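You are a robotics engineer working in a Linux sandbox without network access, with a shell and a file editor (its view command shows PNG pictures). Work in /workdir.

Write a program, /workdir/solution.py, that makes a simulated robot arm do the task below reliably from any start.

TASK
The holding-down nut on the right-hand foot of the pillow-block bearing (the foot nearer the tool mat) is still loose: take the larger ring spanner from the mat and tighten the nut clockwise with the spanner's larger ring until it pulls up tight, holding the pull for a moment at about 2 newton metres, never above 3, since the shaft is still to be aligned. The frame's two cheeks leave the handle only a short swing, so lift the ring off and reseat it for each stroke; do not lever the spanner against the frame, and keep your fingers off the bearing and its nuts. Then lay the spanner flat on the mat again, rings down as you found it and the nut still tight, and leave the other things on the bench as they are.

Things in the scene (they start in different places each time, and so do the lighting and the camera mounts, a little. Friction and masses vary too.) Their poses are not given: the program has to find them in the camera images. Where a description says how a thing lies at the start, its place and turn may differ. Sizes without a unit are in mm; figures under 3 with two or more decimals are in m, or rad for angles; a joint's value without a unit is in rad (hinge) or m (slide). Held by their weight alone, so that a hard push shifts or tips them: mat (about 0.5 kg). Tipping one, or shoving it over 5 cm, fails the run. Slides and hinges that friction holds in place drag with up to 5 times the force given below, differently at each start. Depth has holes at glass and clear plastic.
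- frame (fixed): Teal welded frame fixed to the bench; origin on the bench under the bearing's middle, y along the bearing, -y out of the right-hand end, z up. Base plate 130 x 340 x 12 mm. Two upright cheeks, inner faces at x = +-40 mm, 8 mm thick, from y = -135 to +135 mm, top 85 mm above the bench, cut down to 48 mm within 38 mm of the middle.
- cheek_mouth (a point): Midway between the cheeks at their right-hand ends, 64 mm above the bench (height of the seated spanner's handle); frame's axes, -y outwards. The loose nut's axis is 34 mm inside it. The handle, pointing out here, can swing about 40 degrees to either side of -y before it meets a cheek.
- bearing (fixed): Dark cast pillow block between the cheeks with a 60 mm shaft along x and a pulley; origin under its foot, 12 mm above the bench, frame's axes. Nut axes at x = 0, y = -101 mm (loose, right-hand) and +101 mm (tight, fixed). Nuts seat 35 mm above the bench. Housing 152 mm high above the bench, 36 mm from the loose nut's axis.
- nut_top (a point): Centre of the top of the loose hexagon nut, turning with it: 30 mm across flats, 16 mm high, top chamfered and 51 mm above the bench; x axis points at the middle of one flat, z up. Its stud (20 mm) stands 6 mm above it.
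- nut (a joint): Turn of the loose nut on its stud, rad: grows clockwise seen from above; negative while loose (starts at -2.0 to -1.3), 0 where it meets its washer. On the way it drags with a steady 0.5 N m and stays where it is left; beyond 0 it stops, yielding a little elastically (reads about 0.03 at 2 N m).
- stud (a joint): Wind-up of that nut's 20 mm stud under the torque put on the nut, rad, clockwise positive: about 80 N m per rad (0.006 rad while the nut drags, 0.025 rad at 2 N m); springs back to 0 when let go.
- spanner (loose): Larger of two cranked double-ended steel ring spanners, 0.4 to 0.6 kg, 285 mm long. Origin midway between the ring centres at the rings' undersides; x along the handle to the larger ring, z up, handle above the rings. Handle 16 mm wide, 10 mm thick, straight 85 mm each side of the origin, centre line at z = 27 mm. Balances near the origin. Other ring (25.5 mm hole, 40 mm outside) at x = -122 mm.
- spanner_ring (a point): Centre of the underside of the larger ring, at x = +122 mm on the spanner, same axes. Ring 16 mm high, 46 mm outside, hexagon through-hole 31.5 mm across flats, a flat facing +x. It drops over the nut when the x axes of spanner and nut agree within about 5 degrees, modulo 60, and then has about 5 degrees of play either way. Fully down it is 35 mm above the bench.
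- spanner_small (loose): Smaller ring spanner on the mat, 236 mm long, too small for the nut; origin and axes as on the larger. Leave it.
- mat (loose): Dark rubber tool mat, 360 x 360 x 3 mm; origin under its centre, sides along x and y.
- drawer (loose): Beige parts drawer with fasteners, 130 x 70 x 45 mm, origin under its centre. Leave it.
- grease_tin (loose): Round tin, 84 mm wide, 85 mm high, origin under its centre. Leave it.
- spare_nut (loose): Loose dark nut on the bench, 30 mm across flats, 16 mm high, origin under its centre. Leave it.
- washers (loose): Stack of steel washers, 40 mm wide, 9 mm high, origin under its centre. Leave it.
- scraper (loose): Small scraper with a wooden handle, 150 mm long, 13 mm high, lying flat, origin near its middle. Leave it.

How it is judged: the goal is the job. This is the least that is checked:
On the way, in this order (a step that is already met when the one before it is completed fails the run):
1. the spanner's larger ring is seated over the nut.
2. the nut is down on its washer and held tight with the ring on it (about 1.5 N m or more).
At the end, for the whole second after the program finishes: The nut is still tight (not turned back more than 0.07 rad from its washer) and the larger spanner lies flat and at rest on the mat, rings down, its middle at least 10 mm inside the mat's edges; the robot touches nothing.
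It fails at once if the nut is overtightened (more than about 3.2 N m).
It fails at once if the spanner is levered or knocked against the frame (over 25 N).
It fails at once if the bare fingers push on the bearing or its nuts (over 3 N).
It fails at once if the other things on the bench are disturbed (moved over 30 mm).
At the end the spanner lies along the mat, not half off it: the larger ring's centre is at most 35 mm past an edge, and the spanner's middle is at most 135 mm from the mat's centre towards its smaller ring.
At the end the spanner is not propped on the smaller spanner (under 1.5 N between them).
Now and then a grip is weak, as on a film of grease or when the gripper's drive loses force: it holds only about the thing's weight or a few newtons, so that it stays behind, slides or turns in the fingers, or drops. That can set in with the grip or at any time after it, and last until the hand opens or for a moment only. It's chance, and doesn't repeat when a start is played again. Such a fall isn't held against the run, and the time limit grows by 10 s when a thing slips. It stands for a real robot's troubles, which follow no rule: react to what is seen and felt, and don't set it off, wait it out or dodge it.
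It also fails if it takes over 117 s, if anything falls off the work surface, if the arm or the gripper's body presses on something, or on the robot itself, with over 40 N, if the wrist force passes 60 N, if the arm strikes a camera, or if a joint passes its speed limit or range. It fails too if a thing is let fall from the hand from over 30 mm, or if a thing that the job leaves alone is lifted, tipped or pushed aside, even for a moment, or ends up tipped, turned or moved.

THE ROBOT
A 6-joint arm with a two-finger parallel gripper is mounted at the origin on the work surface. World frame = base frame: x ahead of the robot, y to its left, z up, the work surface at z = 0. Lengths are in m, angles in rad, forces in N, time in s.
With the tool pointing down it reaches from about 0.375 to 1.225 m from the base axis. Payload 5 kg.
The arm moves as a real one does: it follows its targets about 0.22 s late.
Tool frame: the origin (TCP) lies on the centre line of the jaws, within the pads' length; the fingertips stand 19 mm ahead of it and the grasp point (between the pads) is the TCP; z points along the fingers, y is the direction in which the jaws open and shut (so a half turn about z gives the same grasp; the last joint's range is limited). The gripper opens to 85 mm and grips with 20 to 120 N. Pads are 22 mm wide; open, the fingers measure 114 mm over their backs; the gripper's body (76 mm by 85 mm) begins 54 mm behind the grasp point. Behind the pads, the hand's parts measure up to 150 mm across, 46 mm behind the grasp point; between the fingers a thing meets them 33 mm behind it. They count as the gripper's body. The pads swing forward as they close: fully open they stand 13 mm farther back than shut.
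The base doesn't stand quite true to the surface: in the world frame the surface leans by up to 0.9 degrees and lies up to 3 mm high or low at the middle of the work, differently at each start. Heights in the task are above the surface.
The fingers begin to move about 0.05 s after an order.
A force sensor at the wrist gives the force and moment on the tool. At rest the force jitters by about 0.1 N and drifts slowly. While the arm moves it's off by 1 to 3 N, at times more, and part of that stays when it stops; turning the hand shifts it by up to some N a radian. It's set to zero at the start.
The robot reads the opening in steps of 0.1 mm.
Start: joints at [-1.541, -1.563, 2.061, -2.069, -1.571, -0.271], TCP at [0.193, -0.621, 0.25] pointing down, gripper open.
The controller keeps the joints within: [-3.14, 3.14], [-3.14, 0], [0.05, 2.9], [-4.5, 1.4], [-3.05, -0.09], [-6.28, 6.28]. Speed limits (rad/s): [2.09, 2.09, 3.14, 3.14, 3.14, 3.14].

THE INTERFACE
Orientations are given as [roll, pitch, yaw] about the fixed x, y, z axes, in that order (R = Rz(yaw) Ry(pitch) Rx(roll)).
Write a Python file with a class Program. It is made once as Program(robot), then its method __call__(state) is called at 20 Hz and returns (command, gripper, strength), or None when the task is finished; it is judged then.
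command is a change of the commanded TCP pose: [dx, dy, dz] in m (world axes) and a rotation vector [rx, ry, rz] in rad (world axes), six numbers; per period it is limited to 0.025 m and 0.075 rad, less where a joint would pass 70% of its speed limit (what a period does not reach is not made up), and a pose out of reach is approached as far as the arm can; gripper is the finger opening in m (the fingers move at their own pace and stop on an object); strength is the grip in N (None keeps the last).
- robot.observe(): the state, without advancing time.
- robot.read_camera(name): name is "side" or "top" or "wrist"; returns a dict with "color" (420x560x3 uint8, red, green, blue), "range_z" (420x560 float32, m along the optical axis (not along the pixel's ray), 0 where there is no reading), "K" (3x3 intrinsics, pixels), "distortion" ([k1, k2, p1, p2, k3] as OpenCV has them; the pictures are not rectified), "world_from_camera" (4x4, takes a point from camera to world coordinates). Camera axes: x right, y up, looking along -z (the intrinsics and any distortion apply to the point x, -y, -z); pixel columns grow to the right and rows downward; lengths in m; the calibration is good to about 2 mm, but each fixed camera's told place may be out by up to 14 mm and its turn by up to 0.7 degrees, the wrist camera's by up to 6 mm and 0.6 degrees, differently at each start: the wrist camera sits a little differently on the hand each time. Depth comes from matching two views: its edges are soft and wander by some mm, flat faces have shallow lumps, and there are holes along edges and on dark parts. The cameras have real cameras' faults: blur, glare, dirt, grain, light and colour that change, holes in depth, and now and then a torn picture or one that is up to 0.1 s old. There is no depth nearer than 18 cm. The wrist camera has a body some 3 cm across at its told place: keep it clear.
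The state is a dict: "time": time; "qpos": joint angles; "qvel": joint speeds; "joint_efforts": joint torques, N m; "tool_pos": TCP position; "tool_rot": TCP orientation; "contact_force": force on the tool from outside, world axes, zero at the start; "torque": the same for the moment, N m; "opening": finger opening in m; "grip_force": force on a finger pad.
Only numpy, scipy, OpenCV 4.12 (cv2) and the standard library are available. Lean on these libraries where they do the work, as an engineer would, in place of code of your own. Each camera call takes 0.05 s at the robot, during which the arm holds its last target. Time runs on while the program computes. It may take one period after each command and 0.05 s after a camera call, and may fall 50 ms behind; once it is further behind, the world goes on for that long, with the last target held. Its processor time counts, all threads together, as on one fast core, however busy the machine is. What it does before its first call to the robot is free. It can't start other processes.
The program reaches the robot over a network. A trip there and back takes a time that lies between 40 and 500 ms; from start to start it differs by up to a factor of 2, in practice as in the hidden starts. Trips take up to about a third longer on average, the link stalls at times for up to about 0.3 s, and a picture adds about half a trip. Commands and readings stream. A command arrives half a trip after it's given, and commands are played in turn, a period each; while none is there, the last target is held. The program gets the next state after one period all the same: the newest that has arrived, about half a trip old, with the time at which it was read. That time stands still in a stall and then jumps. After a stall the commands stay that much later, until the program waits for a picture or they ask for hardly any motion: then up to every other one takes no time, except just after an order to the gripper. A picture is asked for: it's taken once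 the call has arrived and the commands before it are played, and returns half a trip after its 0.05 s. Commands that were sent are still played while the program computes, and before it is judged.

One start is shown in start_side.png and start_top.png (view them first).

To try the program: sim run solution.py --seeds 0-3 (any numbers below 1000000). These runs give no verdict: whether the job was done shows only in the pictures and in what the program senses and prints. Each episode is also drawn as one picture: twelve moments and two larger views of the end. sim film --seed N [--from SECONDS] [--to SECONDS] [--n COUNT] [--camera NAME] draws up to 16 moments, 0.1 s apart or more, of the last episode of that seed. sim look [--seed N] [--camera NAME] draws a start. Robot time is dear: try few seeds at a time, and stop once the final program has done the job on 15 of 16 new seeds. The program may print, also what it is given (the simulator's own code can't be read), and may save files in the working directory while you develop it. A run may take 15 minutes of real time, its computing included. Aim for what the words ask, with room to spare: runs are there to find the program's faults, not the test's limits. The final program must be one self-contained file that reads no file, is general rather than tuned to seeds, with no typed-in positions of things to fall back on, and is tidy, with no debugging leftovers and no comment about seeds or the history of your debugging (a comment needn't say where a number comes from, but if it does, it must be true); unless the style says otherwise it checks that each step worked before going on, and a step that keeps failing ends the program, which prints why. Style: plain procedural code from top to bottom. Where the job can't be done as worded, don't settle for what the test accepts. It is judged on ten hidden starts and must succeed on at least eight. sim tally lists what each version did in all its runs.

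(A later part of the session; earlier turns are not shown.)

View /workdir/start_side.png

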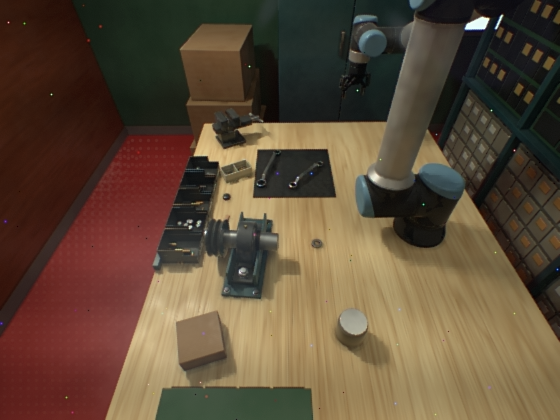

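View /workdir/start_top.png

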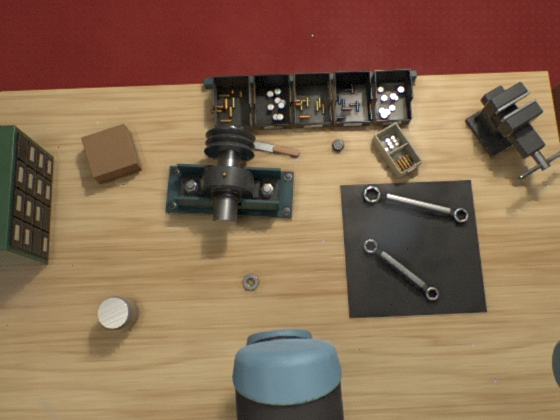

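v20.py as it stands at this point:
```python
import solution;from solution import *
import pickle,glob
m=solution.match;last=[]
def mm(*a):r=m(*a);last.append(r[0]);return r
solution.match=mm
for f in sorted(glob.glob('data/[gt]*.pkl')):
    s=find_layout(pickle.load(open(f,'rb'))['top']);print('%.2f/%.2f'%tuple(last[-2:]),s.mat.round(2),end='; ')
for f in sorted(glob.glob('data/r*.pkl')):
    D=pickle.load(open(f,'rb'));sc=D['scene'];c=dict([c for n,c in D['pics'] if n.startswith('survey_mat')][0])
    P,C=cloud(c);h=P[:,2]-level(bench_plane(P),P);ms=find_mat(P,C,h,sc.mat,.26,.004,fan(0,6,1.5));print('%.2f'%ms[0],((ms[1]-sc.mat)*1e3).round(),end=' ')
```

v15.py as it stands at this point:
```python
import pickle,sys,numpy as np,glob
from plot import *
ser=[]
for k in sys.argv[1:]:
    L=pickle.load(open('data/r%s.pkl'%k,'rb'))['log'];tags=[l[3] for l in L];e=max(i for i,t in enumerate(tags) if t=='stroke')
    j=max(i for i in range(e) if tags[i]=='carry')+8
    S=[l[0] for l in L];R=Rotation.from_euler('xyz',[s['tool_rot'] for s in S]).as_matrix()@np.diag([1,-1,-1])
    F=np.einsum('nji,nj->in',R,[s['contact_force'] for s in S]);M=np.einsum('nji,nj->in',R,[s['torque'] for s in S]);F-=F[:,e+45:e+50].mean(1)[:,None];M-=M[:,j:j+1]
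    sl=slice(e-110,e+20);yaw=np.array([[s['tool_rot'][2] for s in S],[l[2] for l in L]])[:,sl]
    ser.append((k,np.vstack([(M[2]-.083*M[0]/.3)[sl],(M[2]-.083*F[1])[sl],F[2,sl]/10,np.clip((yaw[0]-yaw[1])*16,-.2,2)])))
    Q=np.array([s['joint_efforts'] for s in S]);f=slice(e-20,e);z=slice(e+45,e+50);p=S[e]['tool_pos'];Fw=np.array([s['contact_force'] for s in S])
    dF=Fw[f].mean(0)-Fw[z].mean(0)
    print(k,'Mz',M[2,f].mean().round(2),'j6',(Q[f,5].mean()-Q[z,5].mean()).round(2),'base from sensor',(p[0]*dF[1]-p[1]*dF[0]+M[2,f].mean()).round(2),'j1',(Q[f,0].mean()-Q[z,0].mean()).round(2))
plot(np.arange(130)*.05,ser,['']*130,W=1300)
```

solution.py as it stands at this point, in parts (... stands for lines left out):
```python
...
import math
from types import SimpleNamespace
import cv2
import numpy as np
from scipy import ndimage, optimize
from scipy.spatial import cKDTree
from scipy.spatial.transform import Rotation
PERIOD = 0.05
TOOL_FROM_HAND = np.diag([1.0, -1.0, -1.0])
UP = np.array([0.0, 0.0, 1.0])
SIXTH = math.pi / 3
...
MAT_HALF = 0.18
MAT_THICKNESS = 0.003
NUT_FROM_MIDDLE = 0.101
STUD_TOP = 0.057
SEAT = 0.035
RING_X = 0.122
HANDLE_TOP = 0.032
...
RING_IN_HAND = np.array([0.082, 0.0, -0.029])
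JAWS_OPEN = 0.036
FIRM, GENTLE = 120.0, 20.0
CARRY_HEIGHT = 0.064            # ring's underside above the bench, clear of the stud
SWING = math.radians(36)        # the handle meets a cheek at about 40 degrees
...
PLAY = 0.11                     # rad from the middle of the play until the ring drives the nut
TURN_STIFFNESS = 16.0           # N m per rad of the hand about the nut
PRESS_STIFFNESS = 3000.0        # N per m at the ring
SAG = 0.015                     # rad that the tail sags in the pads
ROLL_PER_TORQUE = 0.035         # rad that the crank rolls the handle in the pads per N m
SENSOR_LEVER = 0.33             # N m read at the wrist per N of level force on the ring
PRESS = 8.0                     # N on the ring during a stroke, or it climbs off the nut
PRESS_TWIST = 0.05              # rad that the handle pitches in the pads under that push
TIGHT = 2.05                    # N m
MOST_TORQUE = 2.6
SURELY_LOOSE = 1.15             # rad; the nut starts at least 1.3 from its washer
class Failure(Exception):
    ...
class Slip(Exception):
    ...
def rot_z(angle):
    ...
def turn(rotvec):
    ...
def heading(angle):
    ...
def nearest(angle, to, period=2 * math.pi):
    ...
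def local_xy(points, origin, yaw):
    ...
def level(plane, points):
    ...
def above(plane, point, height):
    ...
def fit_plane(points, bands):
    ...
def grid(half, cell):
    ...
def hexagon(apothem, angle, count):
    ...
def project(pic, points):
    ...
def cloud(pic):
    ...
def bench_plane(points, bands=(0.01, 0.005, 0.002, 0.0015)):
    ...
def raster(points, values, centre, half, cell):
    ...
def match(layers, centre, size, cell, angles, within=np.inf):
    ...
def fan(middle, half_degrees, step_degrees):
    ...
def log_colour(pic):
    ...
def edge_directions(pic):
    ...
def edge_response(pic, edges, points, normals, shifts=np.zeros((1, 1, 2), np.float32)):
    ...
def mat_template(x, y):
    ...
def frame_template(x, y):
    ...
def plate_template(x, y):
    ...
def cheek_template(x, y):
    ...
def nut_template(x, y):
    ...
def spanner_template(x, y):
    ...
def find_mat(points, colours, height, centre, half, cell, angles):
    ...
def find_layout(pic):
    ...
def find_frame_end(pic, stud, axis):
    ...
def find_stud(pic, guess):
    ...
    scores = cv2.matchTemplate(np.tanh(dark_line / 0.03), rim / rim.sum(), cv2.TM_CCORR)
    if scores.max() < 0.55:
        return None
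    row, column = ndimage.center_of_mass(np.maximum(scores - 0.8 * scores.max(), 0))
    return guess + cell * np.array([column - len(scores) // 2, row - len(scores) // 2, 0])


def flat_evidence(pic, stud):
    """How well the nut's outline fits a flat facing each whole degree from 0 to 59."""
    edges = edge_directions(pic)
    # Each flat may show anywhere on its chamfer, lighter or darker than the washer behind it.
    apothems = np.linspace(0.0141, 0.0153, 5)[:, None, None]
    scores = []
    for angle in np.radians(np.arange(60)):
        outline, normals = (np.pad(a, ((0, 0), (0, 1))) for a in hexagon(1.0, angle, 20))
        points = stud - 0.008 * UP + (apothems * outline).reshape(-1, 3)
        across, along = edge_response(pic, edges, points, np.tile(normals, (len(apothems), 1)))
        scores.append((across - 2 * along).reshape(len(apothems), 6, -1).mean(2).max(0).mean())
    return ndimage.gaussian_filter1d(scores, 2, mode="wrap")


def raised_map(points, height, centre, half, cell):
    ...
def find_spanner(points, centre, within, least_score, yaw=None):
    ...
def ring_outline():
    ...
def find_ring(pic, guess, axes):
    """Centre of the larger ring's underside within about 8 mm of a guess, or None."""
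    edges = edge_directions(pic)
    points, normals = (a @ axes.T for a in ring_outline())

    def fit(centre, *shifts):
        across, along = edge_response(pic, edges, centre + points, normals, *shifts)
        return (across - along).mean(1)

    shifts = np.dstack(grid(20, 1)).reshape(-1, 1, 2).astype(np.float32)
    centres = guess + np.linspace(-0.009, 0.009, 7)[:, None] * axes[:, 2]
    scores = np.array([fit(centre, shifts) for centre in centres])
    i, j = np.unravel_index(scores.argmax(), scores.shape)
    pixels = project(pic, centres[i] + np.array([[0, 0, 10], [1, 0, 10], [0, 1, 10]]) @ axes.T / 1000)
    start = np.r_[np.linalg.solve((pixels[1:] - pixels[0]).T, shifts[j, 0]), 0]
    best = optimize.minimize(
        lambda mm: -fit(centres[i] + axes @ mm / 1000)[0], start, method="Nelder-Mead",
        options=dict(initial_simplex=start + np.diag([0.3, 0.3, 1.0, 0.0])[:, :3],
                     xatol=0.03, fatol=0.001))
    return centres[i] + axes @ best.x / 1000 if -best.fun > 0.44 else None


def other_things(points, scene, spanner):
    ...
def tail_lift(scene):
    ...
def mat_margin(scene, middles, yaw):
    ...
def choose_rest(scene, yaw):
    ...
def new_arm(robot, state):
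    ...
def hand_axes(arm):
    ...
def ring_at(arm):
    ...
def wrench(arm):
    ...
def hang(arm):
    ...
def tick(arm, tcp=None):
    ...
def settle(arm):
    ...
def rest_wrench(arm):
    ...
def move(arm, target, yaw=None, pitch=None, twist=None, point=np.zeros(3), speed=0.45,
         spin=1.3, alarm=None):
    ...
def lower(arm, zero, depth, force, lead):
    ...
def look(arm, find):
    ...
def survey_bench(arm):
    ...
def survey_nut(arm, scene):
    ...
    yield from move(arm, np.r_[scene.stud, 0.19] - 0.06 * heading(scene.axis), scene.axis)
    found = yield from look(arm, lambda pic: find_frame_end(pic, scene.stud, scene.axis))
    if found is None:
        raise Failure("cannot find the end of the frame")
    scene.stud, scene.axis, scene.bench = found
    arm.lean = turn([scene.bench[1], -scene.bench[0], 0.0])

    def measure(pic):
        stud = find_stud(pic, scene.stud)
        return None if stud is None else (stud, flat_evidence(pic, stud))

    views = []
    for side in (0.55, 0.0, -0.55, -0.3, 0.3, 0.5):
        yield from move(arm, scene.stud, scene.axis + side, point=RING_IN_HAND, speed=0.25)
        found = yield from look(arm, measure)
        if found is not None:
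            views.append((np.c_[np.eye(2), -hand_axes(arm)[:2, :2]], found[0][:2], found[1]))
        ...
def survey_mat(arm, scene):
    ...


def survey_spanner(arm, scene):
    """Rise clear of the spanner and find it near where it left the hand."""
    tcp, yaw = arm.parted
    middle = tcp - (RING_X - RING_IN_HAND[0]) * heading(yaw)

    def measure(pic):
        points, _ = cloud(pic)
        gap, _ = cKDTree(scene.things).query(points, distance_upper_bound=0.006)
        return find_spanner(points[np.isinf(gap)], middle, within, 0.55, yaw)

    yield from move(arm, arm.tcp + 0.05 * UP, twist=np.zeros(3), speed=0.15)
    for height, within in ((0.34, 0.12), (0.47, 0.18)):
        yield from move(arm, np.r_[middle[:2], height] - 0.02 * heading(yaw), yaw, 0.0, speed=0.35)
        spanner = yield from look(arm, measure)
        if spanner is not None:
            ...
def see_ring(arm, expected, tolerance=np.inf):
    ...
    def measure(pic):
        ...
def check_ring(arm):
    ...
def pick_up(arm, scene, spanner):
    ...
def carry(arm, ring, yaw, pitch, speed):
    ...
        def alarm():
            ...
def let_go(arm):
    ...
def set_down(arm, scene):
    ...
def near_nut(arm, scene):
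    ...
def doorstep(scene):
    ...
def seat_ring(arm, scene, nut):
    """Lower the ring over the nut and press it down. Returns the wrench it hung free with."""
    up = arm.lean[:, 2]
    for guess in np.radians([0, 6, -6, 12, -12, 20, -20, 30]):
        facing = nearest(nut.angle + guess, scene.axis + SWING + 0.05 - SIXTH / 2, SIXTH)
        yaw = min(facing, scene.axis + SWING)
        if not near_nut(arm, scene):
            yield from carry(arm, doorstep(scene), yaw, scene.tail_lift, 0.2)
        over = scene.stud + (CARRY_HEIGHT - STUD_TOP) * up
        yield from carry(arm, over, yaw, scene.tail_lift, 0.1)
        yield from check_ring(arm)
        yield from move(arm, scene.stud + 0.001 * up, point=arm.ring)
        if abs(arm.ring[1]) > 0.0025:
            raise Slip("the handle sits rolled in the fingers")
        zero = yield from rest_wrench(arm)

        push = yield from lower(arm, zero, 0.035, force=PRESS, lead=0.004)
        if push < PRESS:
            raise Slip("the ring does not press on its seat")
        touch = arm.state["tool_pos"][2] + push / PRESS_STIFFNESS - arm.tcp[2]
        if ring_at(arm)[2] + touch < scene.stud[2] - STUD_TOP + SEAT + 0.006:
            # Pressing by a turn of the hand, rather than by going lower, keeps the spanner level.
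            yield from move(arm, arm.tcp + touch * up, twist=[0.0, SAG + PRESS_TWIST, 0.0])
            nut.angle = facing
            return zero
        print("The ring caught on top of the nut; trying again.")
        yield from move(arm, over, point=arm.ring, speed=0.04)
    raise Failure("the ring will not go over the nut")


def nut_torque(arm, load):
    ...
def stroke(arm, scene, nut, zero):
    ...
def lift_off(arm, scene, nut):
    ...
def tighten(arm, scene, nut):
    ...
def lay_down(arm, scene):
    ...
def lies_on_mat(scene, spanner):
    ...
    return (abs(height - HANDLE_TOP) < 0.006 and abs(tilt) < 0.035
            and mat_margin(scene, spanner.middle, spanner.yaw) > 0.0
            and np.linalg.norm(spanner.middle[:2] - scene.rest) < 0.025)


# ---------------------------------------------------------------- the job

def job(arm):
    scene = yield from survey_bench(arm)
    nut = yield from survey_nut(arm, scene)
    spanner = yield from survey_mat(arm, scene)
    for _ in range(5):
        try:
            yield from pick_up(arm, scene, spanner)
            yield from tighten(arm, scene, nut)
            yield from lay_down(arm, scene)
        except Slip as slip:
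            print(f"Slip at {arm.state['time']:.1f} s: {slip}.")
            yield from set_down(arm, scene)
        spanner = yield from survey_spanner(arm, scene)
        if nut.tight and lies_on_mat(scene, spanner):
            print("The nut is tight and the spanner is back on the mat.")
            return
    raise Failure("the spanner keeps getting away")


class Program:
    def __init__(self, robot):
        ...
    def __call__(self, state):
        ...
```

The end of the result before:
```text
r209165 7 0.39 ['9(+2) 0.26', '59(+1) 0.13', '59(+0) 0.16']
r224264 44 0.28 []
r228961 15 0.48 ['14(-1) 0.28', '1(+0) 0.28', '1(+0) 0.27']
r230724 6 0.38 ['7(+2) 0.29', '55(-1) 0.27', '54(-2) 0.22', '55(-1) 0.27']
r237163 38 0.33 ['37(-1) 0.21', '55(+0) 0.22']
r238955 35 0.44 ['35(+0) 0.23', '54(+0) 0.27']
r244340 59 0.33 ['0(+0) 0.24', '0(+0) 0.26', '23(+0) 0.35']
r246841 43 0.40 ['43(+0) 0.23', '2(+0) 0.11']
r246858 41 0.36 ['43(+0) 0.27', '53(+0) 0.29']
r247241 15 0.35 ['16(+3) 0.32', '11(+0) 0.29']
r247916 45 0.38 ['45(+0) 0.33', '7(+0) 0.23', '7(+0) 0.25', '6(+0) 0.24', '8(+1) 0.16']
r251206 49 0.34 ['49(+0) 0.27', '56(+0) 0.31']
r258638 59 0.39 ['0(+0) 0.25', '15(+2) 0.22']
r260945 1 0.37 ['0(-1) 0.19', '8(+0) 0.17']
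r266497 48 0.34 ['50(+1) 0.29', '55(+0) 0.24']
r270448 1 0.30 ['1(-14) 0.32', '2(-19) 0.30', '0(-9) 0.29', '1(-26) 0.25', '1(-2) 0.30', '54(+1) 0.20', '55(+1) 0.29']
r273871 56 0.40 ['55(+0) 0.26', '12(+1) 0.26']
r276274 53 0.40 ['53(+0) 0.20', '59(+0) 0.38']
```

```bash
cd /workdir; python3 - <<'E'
s=open('solution.py').read()
def rep(a,b):
    global s
    assert s.count(a)==1,a
    s=s.replace(a,b)
i=s.index("def flat_evidence(");j=s.index("    edges = edge_directions(pic)\n    # Each flat")
s=s[:i]+'''def find_nut(pic, guess):
    """The stud's top and how well a flat fits facing each whole degree from 0 to 59, or None."""
    stud = find_stud(pic, guess)
    if stud is None:
        return None
'''+s[j:]
rep('return ndimage.gaussian_filter1d(scores, 2, mode="wrap")','return stud, ndimage.gaussian_filter1d(scores, 2, mode="wrap")')
rep('''    def measure(pic):
        stud = find_stud(pic, scene.stud)
        return None if stud is None else (stud, flat_evidence(pic, stud))

''','')
rep('''        found = yield from look(arm, measure)
        if found is not None:
            views''','''        found = yield from look(arm, lambda pic: find_nut(pic, scene.stud))
        if found is not None:
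            views''')
rep("for guess in np.radians([0, 6, -6, 12, -12, 20, -20, 30]):","for nudge in np.radians([0, 0, 5, -5, 10, -10]):")
rep("nut.angle + guess","nut.angle + nudge")
rep('''        yield from move(arm, over, point=arm.ring, speed=0.04)
''','''        yield from move(arm, over, point=arm.ring, speed=0.04)
        found = yield from look(arm, lambda pic: find_nut(pic, scene.stud))
        if found is not None:
            nut.angle = math.radians(found[1].argmax())
''')
open('solution.py','w').write(s)
E
cat > v25.py <<'E'
import pickle,glob,numpy as np
from scipy.spatial.transform import Rotation
for f in sorted(glob.glob('data/r*.pkl')):
    L=pickle.load(open(f,'rb'))['log'];tags=[l[3] for l in L]
    if 'stroke' not in tags:continue
    e=max(i for i,t in enumerate(tags) if t=='stroke');S=[l[0] for l in L[e:]];R=Rotation.from_euler('xyz',[s['tool_rot'] for s in S]).as_matrix()@np.diag([1,-1,-1])
    M=np.einsum('nji,nj->in',R,[s['torque'] for s in S]);t=(M[2]-.082*M[0]/.33)[:60];print('%.2f'%t.min(),end=' ')
print()
E
python3 v25.py; . mk.sh; mk "{224264:('stroke',1,1.5,.02,.3,False)}"; sed -i 's/^def job(arm):/def job(arm):/; s/    spanner = yield from survey_mat(arm, scene)/    nut.angle += 0.3 * (scene.stud[1] > 0.09)\n&/' inj.py; sim run inj.py --seeds 15-16; cat solution.py | sed -n '/^# -* the arm/,$p'
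```

```text
0.01 -0.05 -0.09 -0.00 -0.05 0.20 -0.32 0.10 0.00 -0.02 0.01 -0.03 -0.04 0.10 0.08 -0.10 0.13 
seed 15: ran (91.31 s, 1.19 s of it while the program computed)
  peaks (forces smoothed over 0.04 s; joint_speed as a share of its limit): {'wrist_N': 16.88, 'joint_speed': 0.47}
  printed:
    The ring caught on top of the nut; trying again.
    Nut turned 1.91 rad and held at 1.93 N m.
    The nut is tight and the spanner is back on the mat.
    id 270448 lift 0.0 shift [-0.0003 -0.0052  0.    ]
    37.2 seat z -22.0 yaw -18.0
    38.8 nut -25.9 turned 0.14 drag 0.94 z -22.8 peak 0.96
    48.6 seat z -22.0 yaw 34.1
    54.6 nut -25.9 turned 1.19 drag 1.02 z -22.9 peak 1.07
    64.6 seat z -22.0 yaw 34.1
    73.9 nut -7.4 turned 1.91 drag 1.02 z -23.2 peak 2.28
seed 16: ran (88.19 s, 1.88 s of it while the program computed)
  peaks (forces smoothed over 0.04 s; joint_speed as a share of its limit): {'wrist_N': 13.56, 'joint_speed': 0.45}
  printed:
    INJECT 29.9083 ('stroke', 1, 1.5, 0.02, 0.3, False)
    Slip at 30.2 s: the grip gave way.
    The ring is not driving the nut; reseating it.
    The ring is not driving the nut; reseating it.
    The ring is not driving the nut; reseating it.
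    The ring is not driving the nut; reseating it.
    The ring is not driving the nut; reseating it.
    The ring is not driving the nut; reseating it.
    Stopped: the nut does not pull up tight.
    id 224264 lift 0.0 shift [ 0.0035 -0.0005  0.    ]
    28.4 seat z -20.7 yaw 19.0
    30.2 nut 2.5 turned 0.29 drag 0.83 z -21.6 peak 0.88
    46.8 seat z -20.0 yaw 2.5
    46.9 nut 2.5 turned 0.29 drag 0.83 z -19.9 peak 0.00
    54.5 seat z -20.0 yaw 2.5
    54.6 nut 2.5 turned 0.29 drag 0.83 z -19.9 peak 0.00
    61.9 seat z -20.0 yaw 2.5
    62.0 nut 2.5 turned 0.29 drag 0.83 z -19.9 peak 0.00
    69.4 seat z -20.0 yaw 2.5
    69.5 nut 2.5 turned 0.29 drag 0.83 z -19.9 peak 0.00
    76.8 seat z -20.1 yaw 2.5
    76.9 nut 2.5 turned 0.29 drag 0.83 z -20.0 peak 0.00
    84.6 seat z -20.0 yaw 2.5
    84.6 nut 2.5 turned 0.29 drag 0.83 z -20.0 peak 0.00
seed 15 drawn, picture: /workdir/pics/film_66_15.png
seed 16 drawn, picture: /workdir/pics/film_66_16.png
2 run
# ---------------------------------------------------------------- the arm

def new_arm(robot, state):
    """What has been commanded, the latest state, and how the spanner sits in the hand."""
    return SimpleNamespace(
        robot=robot, state=state, tcp=np.array(state["tool_pos"]),
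        sent=Rotation.from_euler("xyz", state["tool_rot"]).as_matrix(),
        lean=np.eye(3), yaw=state["tool_rot"][2], pitch=0.0,
        twist=np.zeros(3),          # extra turn of the hand that the pads take up
        opening=JAWS_OPEN, grip=FIRM, camera_shift=np.zeros(3),
        ring=RING_IN_HAND, ring_seen=None, pinch=None, loose_for=0, hanging=None,
        gripped_at=None, parted=None)


def hand_axes(arm):
    return arm.lean @ rot_z(arm.yaw) @ turn([0.0, arm.pitch, 0.0])


def ring_at(arm):
    return arm.tcp + hand_axes(arm) @ arm.ring


def wrench(arm):
    """Force and moment on the tool, in the hand's axes."""
    axes = Rotation.from_euler("xyz", arm.state["tool_rot"]).as_matrix() @ TOOL_FROM_HAND
    return np.r_[arm.state["contact_force"] @ axes, arm.state["torque"] @ axes]


def hang(arm):
    """Pitching moment and pad force: both change when a carried spanner turns in the fingers."""
    return np.array([wrench(arm)[4], arm.state["grip_force"]])


def tick(arm, tcp=None):
    """Command one period. Raises Slip if the fingers report that a held spanner is getting away."""
    tcp = arm.tcp if tcp is None else tcp
    rotation = hand_axes(arm) @ turn(arm.twist) @ TOOL_FROM_HAND
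    command = np.r_[tcp - arm.tcp, Rotation.from_matrix(rotation @ arm.sent.T).as_rotvec()]
    arm.tcp, arm.sent = tcp, rotation
    arm.state = yield command, arm.opening, arm.grip
    loose = arm.pinch is not None and (abs(arm.state["opening"] - arm.pinch) > 0.004
                                       or arm.state["grip_force"] < FIRM / 2)
    arm.loose_for = arm.loose_for + 1 if loose else 0
    if arm.loose_for >= 2:
        raise Slip("the grip gave way")


def settle(arm):
    """Wait until the arm has caught up with its target."""
    for _ in range(24):
        yield from tick(arm)
        if (np.linalg.norm(arm.state["tool_pos"] - arm.tcp) < 0.002
                and abs(arm.state["qvel"]).max() < 0.02):
            return


def rest_wrench(arm):
    readings = []
    for _ in range(4):
        yield from tick(arm)
        readings.append(wrench(arm))
    return np.mean(readings, axis=0)


def move(arm, target, yaw=None, pitch=None, twist=None, point=np.zeros(3), speed=0.45,
         spin=1.3, alarm=None):
    """Take a point of the hand smoothly to a target. Returns False if alarm() stopped it."""
    start = np.r_[arm.tcp + hand_axes(arm) @ point, arm.yaw, arm.pitch, arm.twist]
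    change = np.r_[target, arm.yaw if yaw is None else yaw, arm.pitch if pitch is None else pitch,
                   arm.twist if twist is None else twist] - start
    seconds = 1.5 * max(np.linalg.norm(change[:3]) / speed, abs(change[3:]).max() / spin, 0.2)
    for u in np.linspace(0, 1, math.ceil(seconds / PERIOD) + 1)[1:]:
        pose = start + change * u * u * (3 - 2 * u)
        arm.yaw, arm.pitch, arm.twist = pose[3], pose[4], pose[5:]
        yield from tick(arm, pose[:3] - hand_axes(arm) @ point)
        if alarm is not None and alarm():
            return False
    return True


def lower(arm, zero, depth, force, lead):
    """Go down by up to depth until pushed back with force. Returns the push felt last.

    The target never runs more than lead ahead of the arm, which bounds the push however late
    the readings are.
    """
    floor = arm.tcp[2] - depth
    for _ in range(200):
        push = (wrench(arm) - zero)[2]
        height = arm.state["tool_pos"][2]
        if push > force or height < floor + 0.001:
            break
        ahead = lead * np.clip(1 - push / force, 0.3, 1.0)
        drop = np.clip(arm.tcp[2] - max(height - ahead, floor), 0.0, lead / 5)
        yield from tick(arm, arm.tcp - drop * arm.lean[:, 2])
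    return push


def look(arm, find):
    """The first result of find(picture) on up to three wrist pictures, or None."""
    yield from settle(arm)
    for _ in range(3):
        pic = dict(arm.robot.read_camera("wrist"))
        pose = np.array(pic["world_from_camera"])
        pose[:3, 3] += hand_axes(arm) @ arm.camera_shift
        pic["world_from_camera"] = pose
        found = find(pic)
        yield from tick(arm)
        if found is not None:
            return found
    return None


# ---------------------------------------------------------------- surveying

def survey_bench(arm):
    for _ in range(3):
        scene = find_layout(arm.robot.read_camera("top"))
        yield from tick(arm)
        if scene is not None:
            scene.axis = nearest(scene.axis, arm.yaw + 1.0)
            return scene
    raise Failure("cannot find the mat and the frame")


def survey_nut(arm, scene):
    """Measure the nut. Seeing its stud from several sides also shows where the camera sits."""
    yield from move(arm, np.r_[scene.stud, 0.19] - 0.06 * heading(scene.axis), scene.axis)
    found = yield from look(arm, lambda pic: find_frame_end(pic, scene.stud, scene.axis))
    if found is None:
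        raise Failure("cannot find the end of the frame")
    scene.stud, scene.axis, scene.bench = found
    arm.lean = turn([scene.bench[1], -scene.bench[0], 0.0])

    views = []
    for side in (0.55, 0.0, -0.55, -0.3, 0.3, 0.5):
        yield from move(arm, scene.stud, scene.axis + side, point=RING_IN_HAND, speed=0.25)
        found = yield from look(arm, lambda pic: find_nut(pic, scene.stud))
        if found is not None:
            views.append((np.c_[np.eye(2), -hand_axes(arm)[:2, :2]], found[0][:2], found[1]))
        if len(views) < 3:
            continue
        rows, seen, evidence = (np.array(column) for column in zip(*views))
        answer = np.linalg.lstsq(np.vstack(rows), seen.ravel(), rcond=None)[0]
        misfit = np.linalg.norm(rows @ answer - seen, axis=1)
        if misfit.max() < 0.0004:
            scene.stud[:2], arm.camera_shift = answer[:2], np.r_[answer[2:], 0.0]
            yield from move(arm, arm.tcp + 0.05 * UP)
            return SimpleNamespace(angle=math.radians(evidence.sum(0).argmax()), turned=0.0,
                                   drags=[], strokes=0, tight=False)
        if len(views) > 3:
            del views[misfit.argmax()]
    raise Failure("the views of the stud do not agree")


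def survey_mat(arm, scene):
    """Find the spanner, the place to lay it down in the end and the room under its tail."""
    yaw = nearest(scene.mat_yaw, scene.axis, math.pi / 2)
    views = []
    # The fingers hide a part of every picture, so it takes two or more to see the whole mat.
    for offset in ([0.04, 0.0], [-0.07, 0.0], [-0.02, 0.08], [-0.02, -0.08]):
        yield from move(arm, np.r_[scene.mat + rot_z(yaw)[:2, :2] @ offset, 0.32], yaw)
        views.append((yield from look(arm, cloud)))
        if len(views) < 2:
            continue
        points, colours = (np.vstack(part) for part in zip(*views))
        spanner = find_spanner(points, scene.mat, MAT_HALF, 0.68)
        if spanner is not None:
            break
    else:
        raise Failure("cannot find the larger spanner on the mat")
    spanner.yaw = nearest(spanner.yaw, scene.axis)

    height = points[:, 2] - level(bench_plane(points), points)
    score, mat, mat_yaw = find_mat(points, colours, height, scene.mat, 0.26, 0.004,
                                   fan(scene.mat_yaw, 6, 1.5))
    if score > 0.4 and np.linalg.norm(mat - scene.mat) < 0.06:
        scene.mat, scene.mat_yaw = mat, mat_yaw
    inside = abs(local_xy(points, scene.mat, scene.mat_yaw)).max(0) < MAT_HALF - 0.02
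    scene.mat_top = bench_plane(points[inside])
    scene.things = other_things(points, scene, spanner)
    scene.tail_lift = tail_lift(scene)
    scene.rest, scene.rest_yaw = choose_rest(scene, spanner.yaw)
    return spanner


def survey_spanner(arm, scene):
    """Rise clear of the spanner and find it near where it left the hand."""
    tcp, yaw = arm.parted
    middle = tcp - (RING_X - RING_IN_HAND[0]) * heading(yaw)

    def measure(pic):
        points, _ = cloud(pic)
        gap, _ = cKDTree(scene.things).query(points, distance_upper_bound=0.006)
        return find_spanner(points[np.isinf(gap)], middle, within, 0.55, yaw)

    yield from move(arm, arm.tcp + 0.05 * UP, twist=np.zeros(3), speed=0.15)
    for height, within in ((0.34, 0.12), (0.47, 0.18)):
        yield from move(arm, np.r_[middle[:2], height] - 0.02 * heading(yaw), yaw, 0.0, speed=0.35)
        spanner = yield from look(arm, measure)
        if spanner is not None:
            return spanner
    raise Failure("cannot find the spanner again")


# ---------------------------------------------------------------- handling the spanner

def see_ring(arm, expected, tolerance=np.inf):
    """The ring's centre from the TCP in hand axes, if it is seen near where it is expected."""
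    axes = hand_axes(arm)

    def measure(pic):
        ring = find_ring(pic, arm.tcp + axes @ expected, axes)
        if ring is None:
            return None
        ring = (ring - arm.tcp) @ axes
        return ring if (abs(ring - expected) < tolerance).all() else None

    return (yield from look(arm, measure))


def check_ring(arm):
    """Make sure that the spanner has not moved in the hand, and refresh the ring's place."""
    seen = yield from see_ring(arm, arm.ring_seen, np.array([0.004, 0.003, 0.005]))
    if seen is None:
        raise Slip("the ring has moved in the hand")
    arm.ring, arm.hanging = np.r_[seen[:2], RING_IN_HAND[2]], hang(arm)


def pick_up(arm, scene, spanner):
    """Grip the handle square to the way it lies, level it and lift it to carrying height."""
    pitch = spanner.pitch + scene.bench[:2] @ heading(spanner.yaw)[:2]
    pitch = 0.0 if abs(pitch) < 0.02 else float(np.clip(pitch, -0.45, 0.45))
    axes = arm.lean @ rot_z(spanner.yaw) @ turn([0.0, pitch, 0.0])
    ring = spanner.middle + axes @ [RING_X, 0.0, -HANDLE_TOP]
    short = RING_IN_HAND - 0.04 * UP
    arm.ring = RING_IN_HAND
    yield from move(arm, ring, spanner.yaw, pitch, point=short, speed=0.35)
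    seen = yield from see_ring(arm, short)
    if seen is not None:
        ring = ring + axes[:, :2] @ (seen - short)[:2]
    else:
        zero = yield from rest_wrench(arm)
        if (yield from lower(arm, zero, 0.038, force=6.0, lead=0.003)) > 6.0:
            raise Slip("something is in the fingers' way")
    yield from move(arm, ring, point=RING_IN_HAND, speed=0.08)
    yield from settle(arm)

    arm.opening, arm.grip, arm.gripped_at = 0.0, FIRM, arm.tcp
    firm_for = 0
    for _ in range(40):
        yield from tick(arm)
        firm_for += arm.state["grip_force"] > 0.85 * FIRM
        if firm_for >= 4:
            break
    if not 0.008 < arm.state["opening"] < 0.02:
        raise Slip("the fingers missed the handle")
    arm.pinch = arm.state["opening"]
    arm.ring_seen = yield from see_ring(arm, RING_IN_HAND)
    if arm.ring_seen is None:
        raise Slip("the larger ring is not in view")

    yield from move(arm, ring + (0.002 + 0.023 * abs(pitch)) * UP, pitch=0.0,
                    twist=[0.0, SAG, 0.0], point=arm.ring, spin=0.25)
    top = above(scene.bench, ring, CARRY_HEIGHT)
    if mat_margin(scene, spanner.middle, spanner.yaw) > -0.06:
        top = above(scene.mat_top, ring, CARRY_HEIGHT - MAT_THICKNESS)
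    yield from move(arm, top, point=arm.ring, speed=0.08)
    yield from check_ring(arm)


def carry(arm, ring, yaw, pitch, speed):
    """Move the ring through the air, stopping to look if the load on the hand changes."""
    for attempt in range(4):
        change = np.zeros(2)

        def alarm():
            change[:] += 0.25 * (hang(arm) - arm.hanging - change)
            return abs(change[0]) > 0.16 or abs(change[1]) > 1.0

        if (yield from move(arm, ring, yaw, pitch, point=arm.ring, speed=speed, spin=0.9,
                            alarm=alarm if attempt < 3 else None)):
            return
        yield from check_ring(arm)


def let_go(arm):
    arm.pinch, arm.opening, arm.grip = None, JAWS_OPEN, GENTLE
    for _ in range(60):
        yield from tick(arm)
        if arm.state["opening"] > JAWS_OPEN - 0.004:
            return
    raise Failure("the fingers do not open")


def set_down(arm, scene):
    """After a slip: lower whatever is still in the fingers until it rests, and let go."""
    arm.pinch, arm.grip = None, GENTLE
    arm.parted = arm.state["tool_pos"], nearest(arm.state["tool_rot"][2], arm.yaw)
    yield from settle(arm)
    if arm.opening == 0.0 and arm.state["opening"] > 0.005:
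        arm.parted = arm.tcp, arm.yaw
        near_frame = np.linalg.norm((arm.tcp - scene.stud)[:2]) < 0.125
        floor = level(scene.bench, arm.tcp) + (0.058 if near_frame else 0.034)
        if np.linalg.norm((arm.tcp - arm.gripped_at)[:2]) < 0.01:
            floor = arm.gripped_at[2] + 0.001
        zero = yield from rest_wrench(arm)
        for height, lead in ((floor + 0.015, 0.008), (floor, 0.003)):
            if (yield from lower(arm, zero, arm.tcp[2] - height, 6.0, lead)) > 6.0:
                break
    yield from let_go(arm)


def near_nut(arm, scene):
    return np.linalg.norm((ring_at(arm) - scene.stud)[:2]) < 0.06


def doorstep(scene):
    """Where the ring passes, just outside the cheeks, on its way in and out."""
    return above(scene.bench, scene.stud - 0.08 * heading(scene.axis), CARRY_HEIGHT)


# ---------------------------------------------------------------- tightening

def seat_ring(arm, scene, nut):
    """Lower the ring over the nut and press it down. Returns the wrench it hung free with."""
    up = arm.lean[:, 2]
    for nudge in np.radians([0, 0, 5, -5, 10, -10]):
        facing = nearest(nut.angle + nudge, scene.axis + SWING + 0.05 - SIXTH / 2, SIXTH)
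        yaw = min(facing, scene.axis + SWING)
        if not near_nut(arm, scene):
            yield from carry(arm, doorstep(scene), yaw, scene.tail_lift, 0.2)
        over = scene.stud + (CARRY_HEIGHT - STUD_TOP) * up
        yield from carry(arm, over, yaw, scene.tail_lift, 0.1)
        yield from check_ring(arm)
        yield from move(arm, scene.stud + 0.001 * up, point=arm.ring)
        if abs(arm.ring[1]) > 0.0025:
            raise Slip("the handle sits rolled in the fingers")
        zero = yield from rest_wrench(arm)

        push = yield from lower(arm, zero, 0.035, force=PRESS, lead=0.004)
        if push < PRESS:
            raise Slip("the ring does not press on its seat")
        touch = arm.state["tool_pos"][2] + push / PRESS_STIFFNESS - arm.tcp[2]
        if ring_at(arm)[2] + touch < scene.stud[2] - STUD_TOP + SEAT + 0.006:
            # Pressing by a turn of the hand, rather than by going lower, keeps the spanner level.
            yield from move(arm, arm.tcp + touch * up, twist=[0.0, SAG + PRESS_TWIST, 0.0])
            nut.angle = facing
            return zero
        print("The ring caught on top of the nut; trying again.")
        yield from move(arm, over, point=arm.ring, speed=0.04)
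        found = yield from look(arm, lambda pic: find_nut(pic, scene.stud))
        if found is not None:
            nut.angle = math.radians(found[1].argmax())
    raise Failure("the ring will not go over the nut")


def nut_torque(arm, load):
    """Clockwise torque on the nut. The sideways force is read from its moment, which is steadier."""
    return load[5] - arm.ring[0] * load[3] / SENSOR_LEVER


def stroke(arm, scene, nut, zero):
    """Turn clockwise until the nut is held tight, the swing is used up or the ring lets go."""
    centre, first_yaw = ring_at(arm), arm.yaw
    give = np.zeros(3)
    torque = peak = 0.0
    held = []
    deadline = arm.state["time"] + 30
    while arm.state["time"] < deadline:
        load = wrench(arm) - zero
        now = nut_torque(arm, load)
        torque += 0.4 * (now - torque)
        peak = max(peak, torque)
        yaw = nearest(arm.state["tool_rot"][2], arm.yaw)

        if torque > max(0.25, 0.75 * peak):
            angle = yaw + PLAY + torque / TURN_STIFFNESS
            nut.turned, nut.angle = nut.turned + nut.angle - angle, angle
            if first_yaw - yaw > 0.3 and nut.turned < SURELY_LOOSE:
                nut.drags.append(torque)
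        elif torque < 0.45 * peak - 0.1 or (peak < 0.25 and first_yaw - yaw > 0.4):
            print("The ring is not driving the nut; reseating it.")
            return

        # The pull must stand out from the drag, so that it shows the nut to be on its washer.
        goal = MOST_TORQUE
        if len(nut.drags) >= 8:
            goal = float(np.clip(np.median(nut.drags) + 0.45, TIGHT, MOST_TORQUE))
        if held or torque > goal - 0.1:
            held.append(torque)
            if len(held) >= 24 and min(held[-24:]) > goal - 0.2:
                nut.tight = True
                print(f"Nut turned {nut.turned:.2f} rad and held at {np.mean(held[-24:]):.2f} N m.")
                return
            if len(held) >= 120:
                return

        # The target leads the hand by no more than would raise the torque to the goal, so late
        # readings cannot overtighten the nut. It may hurry while the washer is out of reach.
        if nut.turned < SURELY_LOOSE - 0.15:
            goal = min(goal + 0.7, MOST_TORQUE + 0.15)
        lead = (goal - max(now, torque)) / TURN_STIFFNESS + 0.005
        last_yaw = scene.axis - SWING
        if torque < goal - 0.2 and yaw < last_yaw + 0.008:
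            return
        arm.yaw -= np.clip(arm.yaw - max(yaw - lead, last_yaw), 0.0, 0.02)
        if held and lead < 0:
            arm.yaw += 0.0005

        # Keep the ring pressed down, upright, and free of pull along the handle.
        pull = -(load[4] + arm.ring[0] * load[2]) / SENSOR_LEVER
        give += np.clip([5e-6 * pull, 0.0, 2e-5 * (load[2] - PRESS)], -1e-4, 1e-4)
        if abs(give).max() > 0.006:
            raise Slip("the spanner yields in the fingers")
        arm.twist[0] += 0.15 * (ROLL_PER_TORQUE * torque - arm.twist[0])
        yield from tick(arm, centre + hand_axes(arm) @ (give - arm.ring))
    raise Failure("the nut does not turn")


def lift_off(arm, scene, nut):
    """Ease back to the middle of the ring's play and lift the ring clear of the stud."""
    yaw = float(np.clip(nut.angle - 0.02, arm.yaw, arm.yaw + 0.3))
    yield from move(arm, ring_at(arm), yaw, twist=[0.0, SAG, 0.0], point=arm.ring, spin=0.4)
    yield from move(arm, scene.stud + (CARRY_HEIGHT - STUD_TOP) * arm.lean[:, 2],
                    point=arm.ring, speed=0.045)
    yield from check_ring(arm)


def tighten(arm, scene, nut):
    while not nut.tight:
        if nut.strokes >= 7:
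            raise Failure("the nut does not pull up tight")
        nut.strokes += 1
        zero = yield from seat_ring(arm, scene, nut)
        yield from stroke(arm, scene, nut, zero)
        yield from lift_off(arm, scene, nut)


# ---------------------------------------------------------------- putting it back

def lay_down(arm, scene):
    if near_nut(arm, scene):
        yield from carry(arm, doorstep(scene), arm.yaw, arm.pitch, 0.1)
    ring = above(scene.mat_top, scene.rest + RING_X * heading(scene.rest_yaw)[:2], 0.0)
    yield from carry(arm, ring + (CARRY_HEIGHT - MAT_THICKNESS) * UP, scene.rest_yaw, 0.0, 0.2)
    yield from carry(arm, ring + 0.006 * UP, scene.rest_yaw, 0.0, 0.07)
    yield from check_ring(arm)
    zero = yield from rest_wrench(arm)
    yield from lower(arm, zero, 0.012, force=3.0, lead=0.0008)
    yield from move(arm, np.r_[arm.tcp[:2], arm.state["tool_pos"][2]], twist=np.zeros(3))
    arm.parted = arm.tcp, arm.yaw
    yield from let_go(arm)


def lies_on_mat(scene, spanner):
    height = spanner.middle[2] - level(scene.mat_top, spanner.middle)
    tilt = spanner.pitch + scene.mat_top[:2] @ heading(spanner.yaw)[:2]
    return (abs(height - HANDLE_TOP) < 0.006 and abs(tilt) < 0.035
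            and mat_margin(scene, spanner.middle, spanner.yaw) > 0.0
            and np.linalg.norm(spanner.middle[:2] - scene.rest) < 0.025)


# ---------------------------------------------------------------- the job

def job(arm):
    scene = yield from survey_bench(arm)
    nut = yield from survey_nut(arm, scene)
    spanner = yield from survey_mat(arm, scene)
    for _ in range(5):
        try:
            yield from pick_up(arm, scene, spanner)
            yield from tighten(arm, scene, nut)
            yield from lay_down(arm, scene)
        except Slip as slip:
            print(f"Slip at {arm.state['time']:.1f} s: {slip}.")
            yield from set_down(arm, scene)
        spanner = yield from survey_spanner(arm, scene)
        if nut.tight and lies_on_mat(scene, spanner):
            print("The nut is tight and the spanner is back on the mat.")
            return
    raise Failure("the spanner keeps getting away")


class Program:
    def __init__(self, robot):
        self.robot = robot
        self.steps = None

    def __call__(self, state):
        try:
            if self.steps is None:
                self.steps = job(new_arm(self.robot, state))
                return next(self.steps)
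            return self.steps.send(state)
        except StopIteration:
            return None
        except Failure as failure:
            print(f"Stopped: {failure}.")
            return None
```

```bash
cd /workdir; python3 - <<'E'
s=open('solution.py').read()
def rep(a,b):
    global s
    assert s.count(a)==1,a
    s=s.replace(a,b)
rep("elif torque < 0.45 * peak - 0.1 or (peak < 0.25 and first_yaw - yaw > 0.4):","elif torque < 0.35 * peak if peak > 0.45 else first_yaw - yaw > 0.45:")
rep('''        elif torque < 0.35 * peak if peak > 0.45 else first_yaw - yaw > 0.45:
''','''        elif (peak > 0.45 and torque < 0.35 * peak) or (peak < 0.25 and first_yaw - yaw > 0.45):
''')
rep('''                nut.tight = True
                print(f"Nut turned {nut.turned:.2f} rad and held at {np.mean(held[-24:]):.2f} N m.")
''','''                if nut.turned < SURELY_LOOSE - 0.3:
                    raise Failure("the spanner is blocked before the nut can be down")
                nut.tight, pull = True, np.mean(held[-24:])
                print(f"Nut turned {nut.turned:.2f} rad and held at {pull:.2f} N m.")
''')
rep("nut.tight, pull = True, np.mean(held[-24:])\n                print(f\"Nut turned {nut.turned:.2f} rad and held at {pull:.2f} N m.\")","nut.tight = True\n                print(f\"Nut turned {nut.turned:.2f} rad, held at {np.mean(held[-24:]):.2f} N m.\")")
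rep('''    return SimpleNamespace(
        robot=robot, state=state, tcp=np.array(state["tool_pos"]),
        sent=Rotation.from_euler("xyz", state["tool_rot"]).as_matrix(),
        lean=np.eye(3), yaw=state["tool_rot"][2], pitch=0.0,
        twist=np.zeros(3),          # extra turn of the hand that the pads take up
        opening=JAWS_OPEN, grip=FIRM, camera_shift=np.zeros(3),
        ring=RING_IN_HAND, ring_seen=None, pinch=None, loose_for=0, hanging=None,
        gripped_at=None, parted=None)
''','''    return SimpleNamespace(
        robot=robot, state=state, opening=JAWS_OPEN, grip=FIRM,
        tcp=np.array(state["tool_pos"]), yaw=state["tool_rot"][2], pitch=0.0,
        sent=Rotation.from_euler("xyz", state["tool_rot"]).as_matrix(),
        lean=np.eye(3),             # turns the world's axes square to the bench
        twist=np.zeros(3),          # extra turn of the hand that the pads take up
        camera_shift=np.zeros(3),   # the wrist camera's true place less its told one
        ring=RING_IN_HAND,          # the ring's centre from the TCP
        ring_seen=None,             # the same, as seen when the fingers closed
        pinch=None,                 # the opening while the spanner is held
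        loose_for=0,                # periods for which the grip has felt loose
        hanging=None,               # hang() when the ring was last seen in place
        gripped_at=None,            # TCP where the fingers last closed
        parted=None)                # TCP and yaw where the spanner left the hand
''')
rep('"""Clockwise torque on the nut. The sideways force is read from its moment, which is steadier."""','"""Clockwise torque on the nut. The sideways force is read from its steadier moment."""')
rep('''        top = above(scene.mat_top, ring, CARRY_HEIGHT - MAT_THICKNESS)
''','''        top = above(scene.mat_top, ring, CARRY_HEIGHT - MAT_THICKNESS)
''')
open('solution.py','w').write(s)
E
awk 'length>100{print FILENAME": "FNR}' solution.py; . mk.sh; mk "{224264:('stroke',1,1.5,.02,.3,False),235147:('stroke',2,2.5,.0159,None,True)}"; sim run inj.py --seeds 16-17
```

```text
solution.py: 371
seed 16: ran (78.83 s, 1.12 s of it while the program computed)
  peaks (forces smoothed over 0.04 s; joint_speed as a share of its limit): {'wrist_N': 16.94, 'joint_speed': 0.45}
  printed:
    INJECT 29.7167 ('stroke', 1, 1.5, 0.02, 0.3, False)
    Slip at 30.0 s: the grip gave way.
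    Nut turned 1.45 rad, held at 2.21 N m.
    The nut is tight and the spanner is back on the mat.
    id 224264 lift 0.0 shift [ 0.0035 -0.0005  0.    ]
    28.2 seat z -20.6 yaw 18.0
    30.0 nut 0.9 turned 0.30 drag 0.86 z -21.5 peak 0.89
    46.2 seat z -19.9 yaw 0.9
    48.6 nut -26.4 turned 0.77 drag 0.83 z -20.9 peak 0.85
    57.3 seat z -20.5 yaw 33.6
    63.4 nut -5.0 turned 1.45 drag 0.84 z -22.1 peak 2.29
seed 17: ran (108.14 s, 1.88 s of it while the program computed)
  peaks (forces smoothed over 0.04 s; joint_speed as a share of its limit): {'wrist_N': 15.96, 'joint_speed': 0.44}
  printed:
    INJECT 46.825 ('stroke', 2, 2.5, 0.0159, None, True)
    Slip at 53.0 s: the ring has moved in the hand.
    Slip at 65.0 s: the grip gave way.
    Nut turned 1.93 rad, held at 1.95 N m.
    The nut is tight and the spanner is back on the mat.
    id 235147 lift 0.0 shift [-0.0033 -0.0002  0.    ]
    32.6 seat z -20.8 yaw -17.5
    34.1 nut -27.2 turned 0.17 drag 0.58 z -21.6 peak 0.60
    44.3 seat z -21.0 yaw 32.8
    49.4 nut -27.2 turned 1.22 drag 0.58 z -25.3 peak 0.66
    83.2 seat z -20.8 yaw 32.8
    91.3 nut -8.1 turned 1.93 drag 0.58 z -22.1 peak 2.32
seed 16 drawn, picture: /workdir/pics/film_68_16.png
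seed 17 drawn, picture: /workdir/pics/film_68_17.png
2 run
```

```bash
cd /workdir; python3 - <<'E'
import pickle
L=pickle.load(open('data/r235147.pkl','rb'))['log']
for s,p,y,t in L:
    if 62.3<s['time']<66:print('%.2f %.1f %.1f %s'%(s['time'],s['opening']*1e3,s['grip_force'],t),s['contact_force'].round(1))
E
sed -n '/53.0 > set_down/,/> stroke/p' data/r235147.txt; sed -n 371p solution.py
```

```text
62.42 36.0 0.0 pick_up [-0.7 -3.2 -0.2]
62.46 36.0 0.0 pick_up [-1.  -3.3  0. ]
62.51 36.0 0.0 pick_up [-0.9 -3.2 -0.4]
62.57 36.0 0.0 pick_up [-0.9 -3.4 -0. ]
62.62 36.0 0.0 pick_up [-0.8 -3.  -0.1]
62.66 36.0 0.0 pick_up [-0.8 -3.3 -0.1]
62.72 36.0 0.0 pick_up [-0.8 -3.4 -0.1]
62.77 36.0 0.0 pick_up [-0.7 -3.3 -0. ]
62.82 36.0 0.0 pick_up [-0.8 -3.3  0. ]
62.87 36.0 0.0 pick_up [-0.7 -3.2  0.4]
62.92 36.0 0.0 pick_up [-1.5 -3.6  0.4]
62.97 36.0 0.0 pick_up [-0.9 -3.4 -0.1]
63.02 36.0 0.0 pick_up [-1.5 -3.1  0.3]
63.07 36.0 0.0 pick_up [-0.7 -2.9  0.7]
63.12 36.0 0.0 pick_up [-0.6 -3.1  1. ]
63.17 36.0 0.0 pick_up [-1.3 -3.5  0.6]
63.22 36.0 0.0 pick_up [-2.  -4.2  1.1]
63.27 36.0 0.0 pick_up [-1.6 -3.4 -0. ]
63.31 36.0 0.0 pick_up [-1.5 -3.6 -0.5]
63.36 36.0 0.0 pick_up [-1.3 -2.9 -0. ]
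63.42 36.0 0.0 pick_up [-0.6 -3.2  0.7]
63.47 36.0 0.0 pick_up [-1.1 -3.2  1.2]
63.52 36.0 0.0 pick_up [-1.3 -2.4 -0.3]
63.57 36.0 0.0 pick_up [-0.6 -3.1 -0.6]
63.62 36.0 0.0 pick_up [-0.6 -3.2  0.3]
63.67 36.0 0.0 pick_up [-0.7 -3.2  0.3]
63.72 36.0 0.0 pick_up [-0.7 -3.2  0. ]
63.77 36.0 0.0 pick_up [-0.6 -3.4  0.1]
63.82 36.0 0.0 pick_up [-0.7 -3.4 -0.3]
63.87 36.0 0.0 pick_up [-1.1 -3.4  0.1]
63.92 36.0 0.0 pick_up [-1.1 -3.1 -0.1]
63.97 36.0 0.0 pick_up [-0.9 -3.1  0.1]
64.02 36.0 0.0 pick_up [-1.  -3.1  0. ]
64.06 36.0 0.0 pick_up [-0.9 -3.2  0.1]
64.12 32.4 0.0 pick_up [-1.  -3.1 -0.2]
64.17 25.2 0.0 pick_up [-0.8 -3.1 -0.3]
64.22 17.7 0.0 pick_up [-0.9 -3.1 -0.1]
64.27 13.2 117.3 pick_up [-6.3 -5.  12.7]
64.32 13.2 117.3 pick_up [-5.2 -4.8  9.9]
64.37 13.1 117.3 pick_up [-5.  -4.8  9.4]
64.42 13.1 117.3 pick_up [-5.1 -4.7  9.2]
64.46 13.1 117.3 pick_up [-5.1 -4.8  9.4]
64.96 14.8 51.6 pick_up [ 0.2 -4.5  1.2]
65.01 14.8 51.6 set_down [ 0.1 -4.4  1.4]
65.06 14.8 51.6 set_down [ 0.1 -4.3  1.1]
65.11 14.8 51.6 set_down [ 0.2 -4.7  1.3]
65.16 14.8 51.6 set_down [ 0.1 -4.4  1.3]
65.20 14.8 51.6 set_down [ 0.1 -4.3  1.1]
65.25 14.8 51.6 set_down [ 0.1 -4.3  1.3]
65.31 14.8 51.6 set_down [ 0.1 -4.5  1.1]
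65.36 14.8 51.6 set_down [ 0.2 -5.   0.4]
65.40 14.8 51.5 set_down [ 0.3 -4.6 -0.4]
65.46 14.8 51.5 set_down [ 0.5 -4.7 -0.7]
65.51 14.8 51.4 set_down [ 0.5 -4.5 -0.5]
65.55 14.8 51.4 set_down [ 0.5 -4.7 -1.1]
65.61 19.4 0.0 set_down [-1.  -3.3 -0. ]
65.66 26.8 0.0 set_down [-0.9 -3.4 -0.2]
65.70 33.1 0.0 survey_spanner [-0.9 -3.4 -0. ]
65.76 36.0 0.0 survey_spanner [-0.8 -3.1 -0.1]
65.81 36.0 0.0 survey_spanner [-1.  -3.4 -0.2]
65.86 36.0 0.0 survey_spanner [-0.9 -3.5 -0.1]
65.91 36.0 0.0 survey_spanner [-1.  -3.3 -0.1]
65.96 36.0 0.0 survey_spanner [-0.8 -3.1  0. ]
53.0 > set_down
57.2 > survey_spanner
59.4 match spanner_template 0.71 [0.5325 0.018 ] 58.2
59.4 match spanner_template 0.70 [0.534 0.018] 58.2
59.4 spanner namespace(middle=array([0.5327, 0.0188, 0.056 ]), yaw=np.float64(1.008399482343178), pitch=-0.15956255636707112)
60.1 > pick_up
61.8 ring 0.71 [ 78.7   1.5 -70.3]
64.5 ring 0.69 [ 82.    0.2 -29.4]
65.0 > set_down
65.7 > survey_spanner
68.0 match spanner_template 0.73 [0.5327 0.0168] 57.8
68.0 match spanner_template 0.73 [0.5327 0.0183] 57.8
68.0 spanner namespace(middle=array([0.5318, 0.0189, 0.0558]), yaw=np.float64(1.001470922099927), pitch=-0.15927709578115065)
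68.5 > pick_up
70.3 ring 0.70 [ 78.9   1.6 -69.8]
72.9 ring 0.70 [ 82.4   0.3 -29.3]
75.3 ring 0.75 [ 81.8   0.9 -29.5]
75.8 > seat_ring
75.8 > carry
78.3 ring 0.79 [ 82.3   1.  -29.6]
83.2 > stroke
    pixels = project(pic, centres[i] + np.array([[0, 0, 10], [1, 0, 10], [0, 1, 10]]) @ axes.T / 1000)
```

```bash
cd /workdir; python3 - <<'E'
s=open('solution.py').read()
a='''    pixels = project(pic, centres[i] + np.array([[0, 0, 10], [1, 0, 10], [0, 1, 10]]) @ axes.T / 1000)
'''
assert a in s
s=s.replace(a,'''    steps = np.array([[0, 0, 10], [1, 0, 10], [0, 1, 10]]) / 1000
    pixels = project(pic, centres[i] + steps @ axes.T)
''')
open('solution.py','w').write(s)
E
sim run solution.py --seeds 100-107
```

```text
seed 100: ran (61.1 s, 1.0 s of it while the program computed)
  peaks (forces smoothed over 0.04 s; joint_speed as a share of its limit): {'wrist_N': 14.56, 'joint_speed': 0.47}
  printed:
    Nut turned 1.62 rad, held at 1.97 N m.
    The nut is tight and the spanner is back on the mat.
seed 101: ran (64.71 s, 0.92 s of it while the program computed)
  peaks (forces smoothed over 0.04 s; joint_speed as a share of its limit): {'wrist_N': 16.8, 'joint_speed': 0.4}
  printed:
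    Nut turned 1.56 rad, held at 2.00 N m.
    The nut is tight and the spanner is back on the mat.
seed 102: ran (67.98 s, 1.19 s of it while the program computed)
  peaks (forces smoothed over 0.04 s; joint_speed as a share of its limit): {'wrist_N': 13.84, 'joint_speed': 0.38}
  printed:
    Nut turned 1.88 rad, held at 2.01 N m.
    The nut is tight and the spanner is back on the mat.
seed 103: ran (78.06 s, 1.11 s of it while the program computed)
  peaks (forces smoothed over 0.04 s; joint_speed as a share of its limit): {'wrist_N': 14.96, 'joint_speed': 0.42}
  printed:
    Nut turned 1.78 rad, held at 1.99 N m.
    The nut is tight and the spanner is back on the mat.
seed 104: ran (78.93 s, 1.09 s of it while the program computed)
  peaks (forces smoothed over 0.04 s; joint_speed as a share of its limit): {'wrist_N': 16.44, 'joint_speed': 0.48}
  printed:
    Nut turned 1.84 rad, held at 2.00 N m.
    The nut is tight and the spanner is back on the mat.
seed 105: ran (89.23 s, 1.29 s of it while the program computed)
  peaks (forces smoothed over 0.04 s; joint_speed as a share of its limit): {'wrist_N': 32.39, 'joint_speed': 0.43}
  printed:
    The ring is not driving the nut; reseating it.
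    The ring caught on top of the nut; trying again.
    Nut turned 2.52 rad, held at 2.19 N m.
    The nut is tight and the spanner is back on the mat.
seed 106: ran (74.14 s, 0.73 s of it while the program computed)
  peaks (forces smoothed over 0.04 s; joint_speed as a share of its limit): {'wrist_N': 15.87, 'joint_speed': 0.4}
  printed:
    Nut turned 1.81 rad, held at 2.10 N m.
    The nut is tight and the spanner is back on the mat.
seed 107: ran (77.21 s, 1.12 s of it while the program computed)
  peaks (forces smoothed over 0.04 s; joint_speed as a share of its limit): {'wrist_N': 16.42, 'joint_speed': 0.36}
  printed:
    Nut turned 2.00 rad, held at 2.05 N m.
    The nut is tight and the spanner is back on the mat.
seed 100 drawn, picture: /workdir/pics/film_76_100.png
seed 101 drawn, picture: /workdir/pics/film_76_101.png
seed 102 drawn, picture: /workdir/pics/film_76_102.png
seed 103 drawn, picture: /workdir/pics/film_76_103.png
seed 104 drawn, picture: /workdir/pics/film_76_104.png
seed 105 drawn, picture: /workdir/pics/film_76_105.png
seed 106 drawn, picture: /workdir/pics/film_76_106.png
seed 107 drawn, picture: /workdir/pics/film_76_107.png
8 run
```

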